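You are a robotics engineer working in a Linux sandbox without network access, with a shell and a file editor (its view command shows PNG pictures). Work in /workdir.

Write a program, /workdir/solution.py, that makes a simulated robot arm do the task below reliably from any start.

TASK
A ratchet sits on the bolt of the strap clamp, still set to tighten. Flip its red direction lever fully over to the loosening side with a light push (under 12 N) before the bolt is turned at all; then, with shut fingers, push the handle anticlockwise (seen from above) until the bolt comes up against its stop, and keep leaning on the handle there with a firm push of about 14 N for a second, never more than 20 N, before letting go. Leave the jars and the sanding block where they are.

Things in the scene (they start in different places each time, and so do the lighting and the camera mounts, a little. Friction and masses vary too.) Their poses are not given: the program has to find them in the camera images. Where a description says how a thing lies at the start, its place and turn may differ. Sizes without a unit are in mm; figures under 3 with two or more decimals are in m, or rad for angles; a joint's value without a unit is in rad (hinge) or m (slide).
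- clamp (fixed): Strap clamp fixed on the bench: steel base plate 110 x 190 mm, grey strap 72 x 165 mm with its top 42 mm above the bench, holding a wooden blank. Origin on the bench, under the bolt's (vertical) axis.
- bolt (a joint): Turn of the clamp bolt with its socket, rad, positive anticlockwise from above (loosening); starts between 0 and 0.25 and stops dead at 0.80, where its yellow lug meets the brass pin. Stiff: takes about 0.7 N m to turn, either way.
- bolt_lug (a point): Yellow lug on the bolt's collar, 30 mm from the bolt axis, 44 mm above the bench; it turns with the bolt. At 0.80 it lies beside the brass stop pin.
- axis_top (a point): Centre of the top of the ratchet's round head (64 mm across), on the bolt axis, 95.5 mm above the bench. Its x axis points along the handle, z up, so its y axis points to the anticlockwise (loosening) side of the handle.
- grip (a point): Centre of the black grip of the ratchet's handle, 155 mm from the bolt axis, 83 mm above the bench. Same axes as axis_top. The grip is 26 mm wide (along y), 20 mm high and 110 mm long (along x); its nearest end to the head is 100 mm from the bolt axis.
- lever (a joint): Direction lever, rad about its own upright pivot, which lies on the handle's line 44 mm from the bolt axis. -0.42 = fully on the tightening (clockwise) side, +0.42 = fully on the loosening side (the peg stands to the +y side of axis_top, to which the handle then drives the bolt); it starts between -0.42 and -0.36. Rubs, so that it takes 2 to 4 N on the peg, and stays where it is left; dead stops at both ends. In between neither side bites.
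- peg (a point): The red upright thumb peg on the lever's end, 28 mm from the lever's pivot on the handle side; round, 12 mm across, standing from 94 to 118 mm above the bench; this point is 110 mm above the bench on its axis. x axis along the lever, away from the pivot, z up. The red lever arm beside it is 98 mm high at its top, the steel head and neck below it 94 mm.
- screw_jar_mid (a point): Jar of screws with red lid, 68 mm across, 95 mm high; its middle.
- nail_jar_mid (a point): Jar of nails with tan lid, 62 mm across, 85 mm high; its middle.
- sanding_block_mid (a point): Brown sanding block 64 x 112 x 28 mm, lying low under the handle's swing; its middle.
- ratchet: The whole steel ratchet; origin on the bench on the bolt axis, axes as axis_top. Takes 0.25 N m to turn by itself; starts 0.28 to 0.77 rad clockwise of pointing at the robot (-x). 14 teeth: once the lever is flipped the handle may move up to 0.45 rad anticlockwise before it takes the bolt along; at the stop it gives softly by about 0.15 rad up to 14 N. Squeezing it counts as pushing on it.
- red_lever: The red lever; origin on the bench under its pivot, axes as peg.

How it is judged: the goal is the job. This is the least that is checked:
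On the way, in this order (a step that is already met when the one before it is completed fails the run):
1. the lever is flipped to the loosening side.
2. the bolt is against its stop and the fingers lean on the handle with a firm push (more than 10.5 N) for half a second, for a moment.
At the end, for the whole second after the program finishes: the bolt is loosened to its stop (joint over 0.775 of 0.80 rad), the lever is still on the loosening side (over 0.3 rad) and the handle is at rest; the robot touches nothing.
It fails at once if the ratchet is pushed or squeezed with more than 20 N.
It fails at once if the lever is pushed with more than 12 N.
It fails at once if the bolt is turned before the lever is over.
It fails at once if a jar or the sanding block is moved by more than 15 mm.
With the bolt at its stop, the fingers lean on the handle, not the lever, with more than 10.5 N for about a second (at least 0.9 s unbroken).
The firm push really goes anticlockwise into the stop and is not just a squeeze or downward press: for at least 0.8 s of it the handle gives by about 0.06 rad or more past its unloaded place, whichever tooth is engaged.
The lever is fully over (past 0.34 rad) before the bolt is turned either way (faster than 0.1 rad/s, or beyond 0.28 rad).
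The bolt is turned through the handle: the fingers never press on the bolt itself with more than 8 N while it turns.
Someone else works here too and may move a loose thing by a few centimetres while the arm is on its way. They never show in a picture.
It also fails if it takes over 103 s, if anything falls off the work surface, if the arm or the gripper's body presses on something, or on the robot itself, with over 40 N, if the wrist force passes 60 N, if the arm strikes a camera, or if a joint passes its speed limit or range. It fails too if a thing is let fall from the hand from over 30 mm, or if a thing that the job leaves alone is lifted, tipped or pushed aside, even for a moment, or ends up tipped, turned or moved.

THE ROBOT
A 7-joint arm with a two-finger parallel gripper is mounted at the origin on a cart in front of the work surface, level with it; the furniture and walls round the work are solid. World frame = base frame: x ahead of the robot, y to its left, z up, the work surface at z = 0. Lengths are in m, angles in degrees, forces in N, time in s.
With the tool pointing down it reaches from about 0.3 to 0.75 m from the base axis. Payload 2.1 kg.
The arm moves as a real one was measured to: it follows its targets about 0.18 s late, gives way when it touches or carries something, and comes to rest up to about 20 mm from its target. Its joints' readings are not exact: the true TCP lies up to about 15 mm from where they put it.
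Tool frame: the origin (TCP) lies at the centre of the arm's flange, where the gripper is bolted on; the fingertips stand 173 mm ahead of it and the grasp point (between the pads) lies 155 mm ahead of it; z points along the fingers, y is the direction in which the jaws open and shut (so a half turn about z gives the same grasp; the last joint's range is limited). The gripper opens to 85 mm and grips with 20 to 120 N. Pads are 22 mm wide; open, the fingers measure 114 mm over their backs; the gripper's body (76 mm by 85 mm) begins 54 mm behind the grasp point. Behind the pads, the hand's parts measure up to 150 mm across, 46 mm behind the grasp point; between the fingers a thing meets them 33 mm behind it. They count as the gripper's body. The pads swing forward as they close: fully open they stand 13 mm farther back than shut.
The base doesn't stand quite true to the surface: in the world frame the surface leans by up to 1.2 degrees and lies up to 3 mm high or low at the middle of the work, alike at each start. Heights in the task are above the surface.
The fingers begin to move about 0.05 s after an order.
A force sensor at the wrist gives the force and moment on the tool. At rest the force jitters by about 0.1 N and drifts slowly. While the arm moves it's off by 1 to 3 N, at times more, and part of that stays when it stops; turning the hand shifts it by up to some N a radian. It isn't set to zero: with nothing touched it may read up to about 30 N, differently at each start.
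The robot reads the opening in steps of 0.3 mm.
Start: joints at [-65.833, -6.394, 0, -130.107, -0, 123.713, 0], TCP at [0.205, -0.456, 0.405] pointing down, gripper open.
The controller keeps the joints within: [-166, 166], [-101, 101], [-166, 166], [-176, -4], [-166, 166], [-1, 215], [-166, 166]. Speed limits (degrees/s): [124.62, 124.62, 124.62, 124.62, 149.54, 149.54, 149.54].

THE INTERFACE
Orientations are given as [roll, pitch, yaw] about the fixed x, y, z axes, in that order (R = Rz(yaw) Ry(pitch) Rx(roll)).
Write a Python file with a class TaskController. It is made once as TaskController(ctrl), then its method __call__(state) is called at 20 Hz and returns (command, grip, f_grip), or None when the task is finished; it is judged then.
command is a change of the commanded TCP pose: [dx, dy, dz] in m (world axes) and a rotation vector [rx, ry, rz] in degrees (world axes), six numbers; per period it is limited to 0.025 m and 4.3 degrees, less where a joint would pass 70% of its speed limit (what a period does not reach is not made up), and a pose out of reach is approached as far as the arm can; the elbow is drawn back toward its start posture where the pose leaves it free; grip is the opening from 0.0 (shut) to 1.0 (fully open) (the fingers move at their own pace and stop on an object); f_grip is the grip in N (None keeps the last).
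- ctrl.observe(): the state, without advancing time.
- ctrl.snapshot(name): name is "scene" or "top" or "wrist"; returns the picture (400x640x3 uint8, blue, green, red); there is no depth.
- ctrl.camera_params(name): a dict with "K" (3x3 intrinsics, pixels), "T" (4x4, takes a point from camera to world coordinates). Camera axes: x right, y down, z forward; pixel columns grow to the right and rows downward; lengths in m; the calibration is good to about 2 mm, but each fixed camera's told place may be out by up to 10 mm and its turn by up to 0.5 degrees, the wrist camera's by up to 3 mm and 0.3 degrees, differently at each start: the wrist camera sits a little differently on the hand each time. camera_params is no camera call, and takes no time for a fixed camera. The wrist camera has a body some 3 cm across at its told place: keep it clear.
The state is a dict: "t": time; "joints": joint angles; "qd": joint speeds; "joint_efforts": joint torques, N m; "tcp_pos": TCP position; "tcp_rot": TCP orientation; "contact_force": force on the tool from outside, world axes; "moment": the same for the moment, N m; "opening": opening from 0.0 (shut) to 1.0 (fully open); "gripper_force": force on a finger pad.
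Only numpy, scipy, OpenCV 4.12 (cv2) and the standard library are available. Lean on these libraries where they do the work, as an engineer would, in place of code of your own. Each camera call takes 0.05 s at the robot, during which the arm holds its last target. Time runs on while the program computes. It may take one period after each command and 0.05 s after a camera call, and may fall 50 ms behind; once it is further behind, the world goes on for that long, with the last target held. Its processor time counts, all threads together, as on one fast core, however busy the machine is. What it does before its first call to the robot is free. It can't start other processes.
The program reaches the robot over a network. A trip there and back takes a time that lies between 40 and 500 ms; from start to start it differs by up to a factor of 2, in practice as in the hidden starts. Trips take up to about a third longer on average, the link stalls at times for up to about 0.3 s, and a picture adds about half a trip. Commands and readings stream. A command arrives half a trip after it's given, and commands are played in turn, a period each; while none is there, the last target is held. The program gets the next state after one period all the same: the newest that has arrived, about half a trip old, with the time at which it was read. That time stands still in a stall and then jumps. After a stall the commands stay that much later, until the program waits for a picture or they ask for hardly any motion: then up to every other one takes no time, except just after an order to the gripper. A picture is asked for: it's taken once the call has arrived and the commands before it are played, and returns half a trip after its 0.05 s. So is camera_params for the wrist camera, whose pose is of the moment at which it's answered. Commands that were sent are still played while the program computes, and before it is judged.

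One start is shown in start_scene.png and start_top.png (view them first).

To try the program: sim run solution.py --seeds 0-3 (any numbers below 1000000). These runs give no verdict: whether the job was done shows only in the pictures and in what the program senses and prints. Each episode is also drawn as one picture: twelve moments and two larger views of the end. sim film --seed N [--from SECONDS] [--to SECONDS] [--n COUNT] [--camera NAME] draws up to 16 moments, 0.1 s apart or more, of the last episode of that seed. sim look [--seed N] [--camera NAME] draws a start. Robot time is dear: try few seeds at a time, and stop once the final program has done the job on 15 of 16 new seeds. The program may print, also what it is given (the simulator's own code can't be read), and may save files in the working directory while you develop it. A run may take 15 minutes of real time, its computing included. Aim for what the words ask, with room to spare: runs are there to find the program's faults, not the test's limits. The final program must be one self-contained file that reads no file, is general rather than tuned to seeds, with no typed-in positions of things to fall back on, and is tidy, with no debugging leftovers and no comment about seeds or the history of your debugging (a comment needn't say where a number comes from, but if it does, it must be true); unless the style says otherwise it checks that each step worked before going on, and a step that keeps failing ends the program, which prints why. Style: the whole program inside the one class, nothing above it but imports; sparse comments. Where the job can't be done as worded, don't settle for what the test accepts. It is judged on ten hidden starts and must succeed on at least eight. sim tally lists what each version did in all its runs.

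View /workdir/start_scene.png

View /workdir/start_top.png

```bash
cd /workdir; ls -la; sim --help; sim run --help; sim look --help; sim film --help; python3 -c "import cv2,scipy,numpy;print(cv2.__version__,scipy.__version__,numpy.__version__)"; nproc
```

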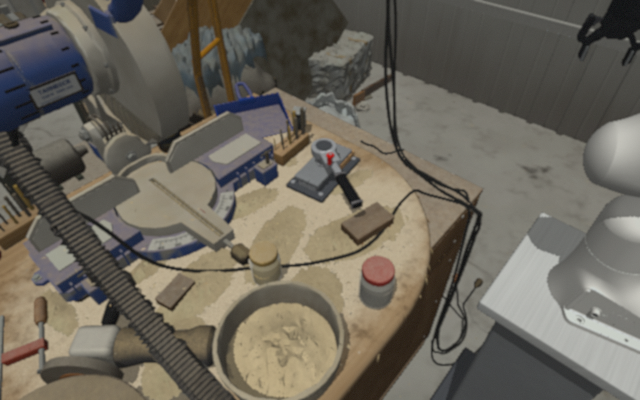

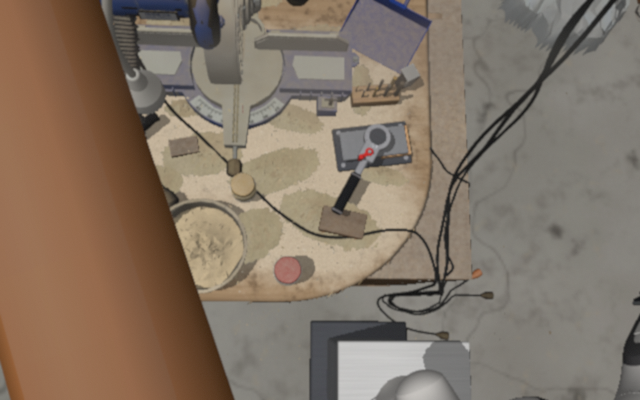

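```text
total 668
drwxr-xr-x  3 agent agent   4096 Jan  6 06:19 .
drwxr-xr-x 23 root  root    4096 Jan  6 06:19 ..
drwxr-xr-x  2 agent agent   4096 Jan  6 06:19 pics
-rw-r--r--  1 agent agent 366877 Jan  1  1970 start_scene.png
-rw-r--r--  1 agent agent 303033 Jan  1  1970 start_top.png
usage: sim [-h] {run,look,film,tally} ...

positional arguments:
  {run,look,film,tally}

options:
  -h, --help            show this help message and exit
usage: sim run [-h] [--seeds SEEDS] [--film] program

positional arguments:
  program

options:
  -h, --help     show this help message and exit
  --seeds SEEDS
  --film
usage: sim look [-h] [--seed SEED] [--camera CAMERA]

options:
  -h, --help       show this help message and exit
  --seed SEED
  --camera CAMERA
usage: sim film [-h] [--seed SEED] [--from START] [--to STOP] [--n N]
                [--camera CAMERA]

options:
  -h, --help       show this help message and exit
  --seed SEED
  --from START
  --to STOP
  --n N
  --camera CAMERA
4.12.0 1.16.1 2.3.5
4
```

```bash
cd /workdir; for s in 1 2 3; do sim look --seed $s --camera top; done; sim look --seed 1 --camera wrist; sim look --seed 1;  ls -la pics; sim tally
```

```text
picture: /workdir/pics/look_1.png
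picture: /workdir/pics/look_2.png
picture: /workdir/pics/look_3.png
picture: /workdir/pics/look_4.png
picture: /workdir/pics/look_5.png
total 1688
drwxr-xr-x 2 agent agent   4096 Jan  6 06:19 .
drwxr-xr-x 3 agent agent   4096 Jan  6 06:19 ..
-rw-r--r-- 1 agent agent 292142 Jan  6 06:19 look_1.png
-rw-r--r-- 1 agent agent 311364 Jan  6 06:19 look_2.png
-rw-r--r-- 1 agent agent 303560 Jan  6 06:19 look_3.png
-rw-r--r-- 1 agent agent 435177 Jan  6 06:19 look_4.png
-rw-r--r-- 1 agent agent 363718 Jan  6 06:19 look_5.png
no runs yet
```

```bash
cd /workdir; python3 -c "
import cv2,numpy as np
im=[cv2.imread(f'pics/look_{i}.png') for i in range(1,6)]
print([i.shape for i in im])
cv2.imwrite('m.png',np.vstack([np.hstack(im[:2]),np.hstack(im[2:4]),np.hstack([im[4],im[4]*0])]))"
```

View /workdir/m.png

```text
[(400, 640, 3), (400, 640, 3), (400, 640, 3), (400, 640, 3), (400, 640, 3)]
```

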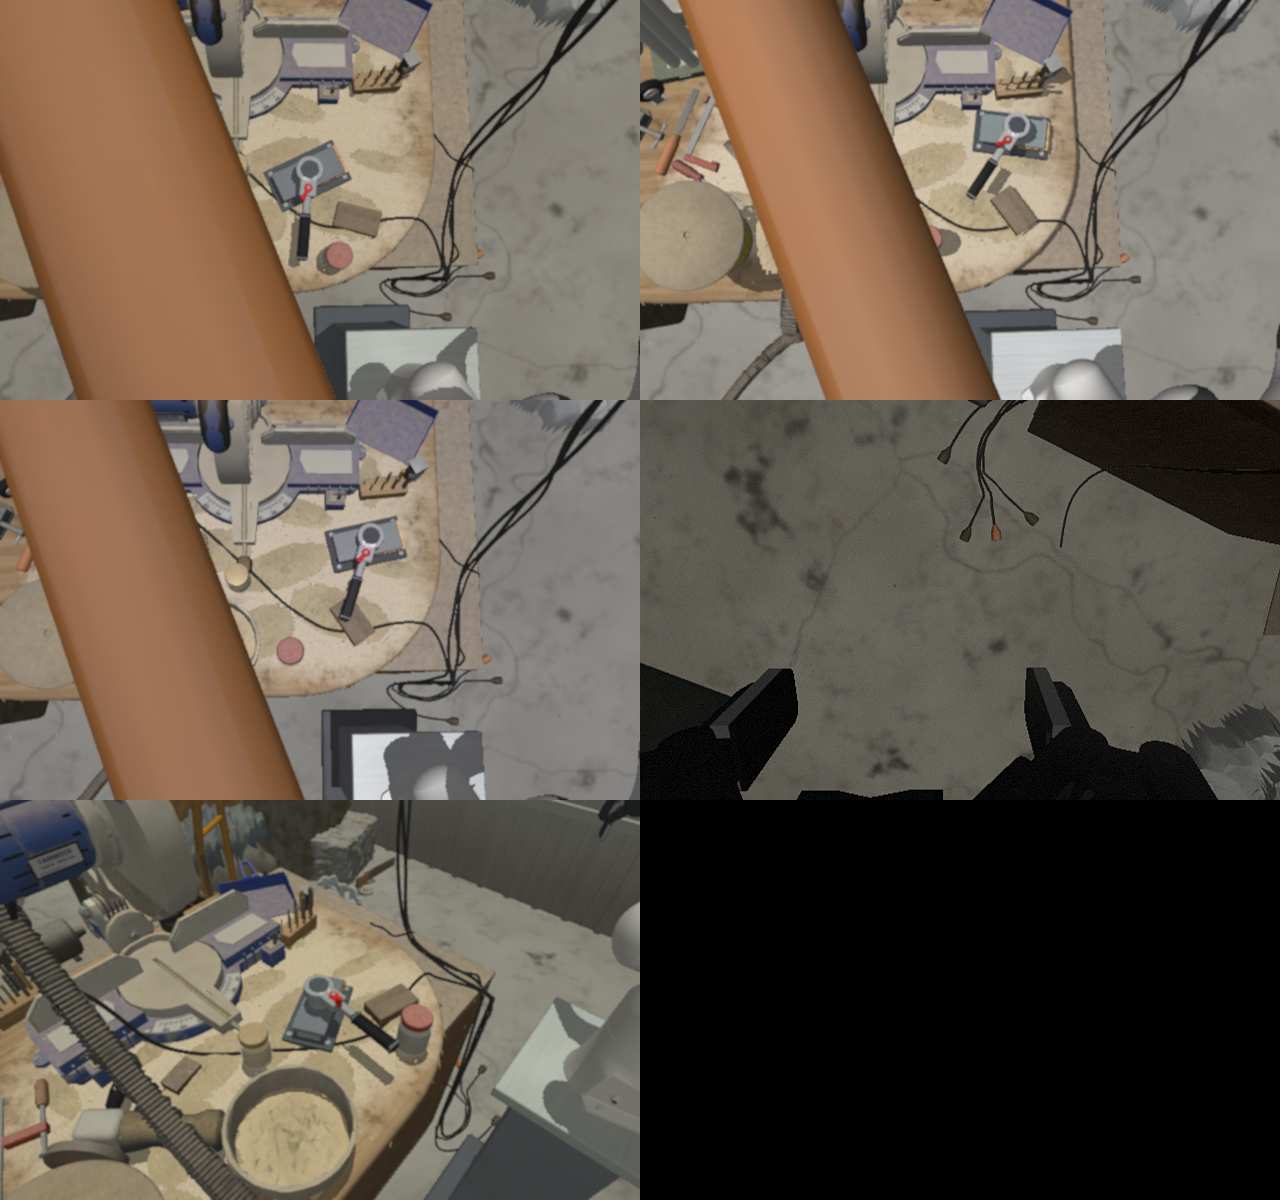

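```bash
cd /workdir; mkdir -p d; cat > probe0.py <<'E'
import numpy as np, cv2, pickle, time, os
class TaskController:
    def __init__(s,ctrl):
        s.c=ctrl
    def __call__(s,st):
        d={'st':st}
        for n in ('scene','top','wrist'):
            d[n]=(s.c.snapshot(n),s.c.camera_params(n))
            print(n,s.c.observe()['t'])
        k=len([f for f in os.listdir('/workdir/d') if f.startswith('p0_')])
        pickle.dump(d,open(f'/workdir/d/p0_{time.time():.3f}.pk','wb'))
        np.set_printoptions(precision=4,suppress=True)
        print(st)
        for n in ('scene','top','wrist'): print(n,d[n][1])
        return None
E
sim run probe0.py --seeds 0-1; ls d
```

```text
seed 0: ran (2.61 s)
  peaks (forces smoothed over 0.04 s; joint_speed as a share of its limit): {'wrist_N': 0.06, 'joint_speed': 0.0}
  printed:
    scene 0.275
    top 0.6417
    wrist 1.2083
    {'t': 0.0, 'joints': array([ -65.8331,   -6.416 ,    0.0005, -130.3157,    0.    ,  123.7181,
              0.0005]), 'qd': array([-0.1981, -0.0603, -0.169 ,  0.0142,  0.0927,  0.2993,  0.0205]), 'joint_efforts': array([ -0.2637, -26.1791,  -0.3041,  22.9883,   0.5753,   2.6112,
             0.0634]), 'tcp_pos': array([ 0.2043, -0.4553,  0.4033]), 'tcp_rot': array([179.9999,   0.1816, -65.8331]), 'contact_force': array([ 2.5609,  4.8058, -8.0423]), 'moment': array([ 0.1442, -0.0113,  0.0371]), 'gripper_force': 0.0, 'opening': 0.9990632318501171}
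    scene {'K': array([[418.6915,   0.    , 323.2594],
           [  0.    , 418.6915, 197.6633],
           [  0.    ,   0.    ,   1.    ]]), 'T': array([[-0.7913, -0.4403,  0.4243,  0.1008],
           [-0.6108,  0.6016, -0.5148,  0.6579],
           [-0.0286, -0.6665, -0.745 ,  0.7128],
           [ 0.    ,  0.    ,  0.    ,  1.    ]])}
    top {'K': array([[572.0806,   0.    , 312.8076],
           [  0.    , 572.0806, 196.9637],
           [  0.    ,   0.    ,   1.    ]]), 'T': array([[-0.0001, -0.9873,  0.159 ,  0.2809],
           [-0.9988, -0.0075, -0.0474,  0.3229],
           [ 0.048 , -0.1588, -0.9861,  1.3922],
           [ 0.    ,  0.    ,  0.    ,  1.    ]])}
    wrist {'K': array([[389.629 ,   0.    , 325.6899],
           [  0.    , 389.629 , 195.939 ],
           [  0.    ,   0.    ,   1.    ]]), 'T': array([[ 0.9121,  0.3923,  0.1192,  0.1899],
           [ 0.41  , -0.8731, -0.2637, -0.3791],
           [ 0.0007,  0.2894, -0.9572,  0.3719],
           [ 0.    ,  0.    ,  0.    ,  1.    ]])}
seed 1: ran (2.4 s)
  peaks (forces smoothed over 0.04 s; joint_speed as a share of its limit): {'wrist_N': 0.06, 'joint_speed': 0.0}
  printed:
    scene 0.225
    top 0.525
    wrist 1.0167
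    {'t': 0.0, 'joints': array([ -65.8328,   -6.4157,    0.0001, -130.316 ,    0.0001,  123.7189,
             -0.0001]), 'qd': array([-0.1677,  0.0168,  0.2273,  0.1939,  0.1188,  0.1416,  0.08  ]), 'joint_efforts': array([ -0.2549, -26.1132,  -0.2725,  23.0667,   0.634 ,   2.6366,
             0.0624]), 'tcp_pos': array([ 0.2043, -0.4553,  0.4033]), 'tcp_rot': array([-179.9999,    0.1814,  -65.8327]), 'contact_force': array([ 0.6835, -4.6644, -2.0761]), 'moment': array([ 0.0128, -0.0077,  0.0027]), 'gripper_force': 0.0, 'opening': 0.9990632318501171}
    scene {'K': array([[418.6915,   0.    , 323.2594],
           [  0.    , 418.6915, 197.6633],
           [  0.    ,   0.    ,   1.    ]]), 'T': array([[-0.7487, -0.4837,  0.4533,  0.1187],
           [-0.6627,  0.5638, -0.4929,  0.6775],
           [-0.0172, -0.6694, -0.7427,  0.712 ],
           [ 0.    ,  0.    ,  0.    ,  1.    ]])}
    top {'K': array([[572.0806,   0.    , 312.8076],
           [  0.    , 572.0806, 196.9637],
           [  0.    ,   0.    ,   1.    ]]), 'T': array([[-0.0189, -0.9906,  0.1354,  0.2757],
           [-0.9987,  0.0123, -0.0495,  0.3139],
           [ 0.0474, -0.1361, -0.9896,  1.3844],
           [ 0.    ,  0.    ,  0.    ,  1.    ]])}
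    wrist {'K': array([[389.629 ,   0.    , 325.6899],
           [  0.    , 389.629 , 195.939 ],
           [  0.    ,   0.    ,   1.    ]]), 'T': array([[ 0.9121,  0.3923,  0.1192,  0.1899],
           [ 0.41  , -0.8731, -0.2637, -0.3791],
           [ 0.0007,  0.2894, -0.9572,  0.3719],
           [ 0.    ,  0.    ,  0.    ,  1.    ]])}
2 run
p0_1799216420.556.pk
p0_1799216421.339.pk
```

```bash
cd /workdir; for s in 4 5 6 7 8 9 10 11 12 13 14 15; do sim look --seed $s --camera top; done >/dev/null; ls pics; python3 -c "
import cv2,numpy as np
im=[cv2.imread(f'pics/look_{i}.png')[20:340,160:500] for i in range(6,18)]
cv2.imwrite('m.png',np.vstack([np.hstack(im[i:i+4]) for i in (0,4,8)]))"
```

View /workdir/m.png

```text
look_1.png
look_10.png
look_11.png
look_12.png
look_13.png
look_14.png
look_15.png
look_16.png
look_17.png
look_2.png
look_3.png
look_4.png
look_5.png
look_6.png
look_7.png
look_8.png
look_9.png
```

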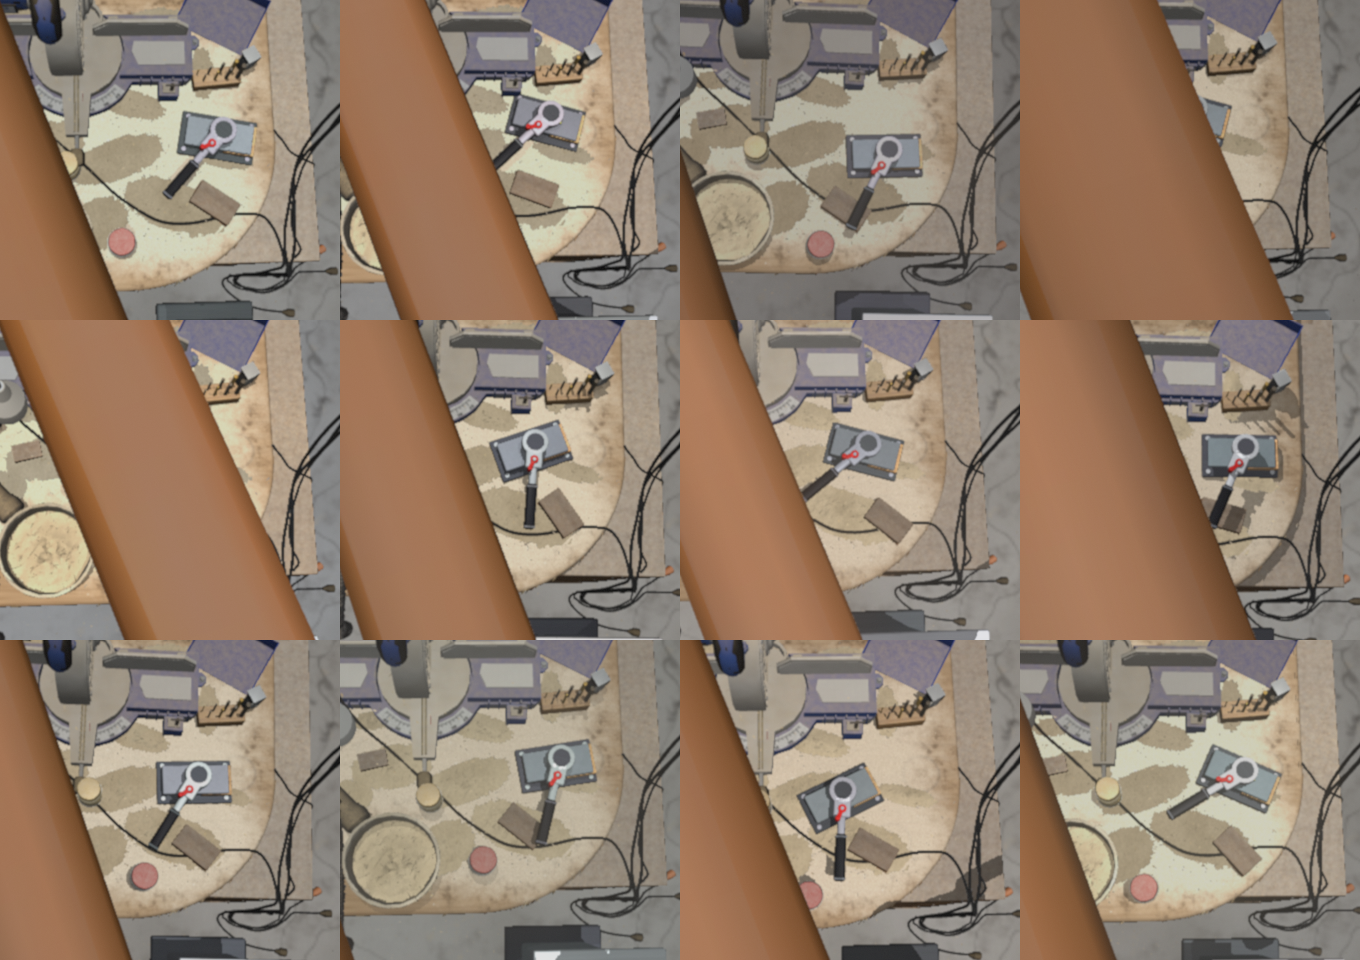

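```bash
cd /workdir; for s in 4 5 6 7 8 9 10 11 12 13 14 15; do sim look --seed $s --camera scene; done >/dev/null; python3 -c "
import cv2,numpy as np
im=[cv2.resize(cv2.imread(f'pics/look_{i}.png')[90:320,220:460],None,fx=1.6,fy=1.6,interpolation=cv2.INTER_CUBIC) for i in range(18,30)]
cv2.imwrite('m.png',np.vstack([np.hstack(im[i:i+4]) for i in (0,4,8)]))"
```

View /workdir/m.png

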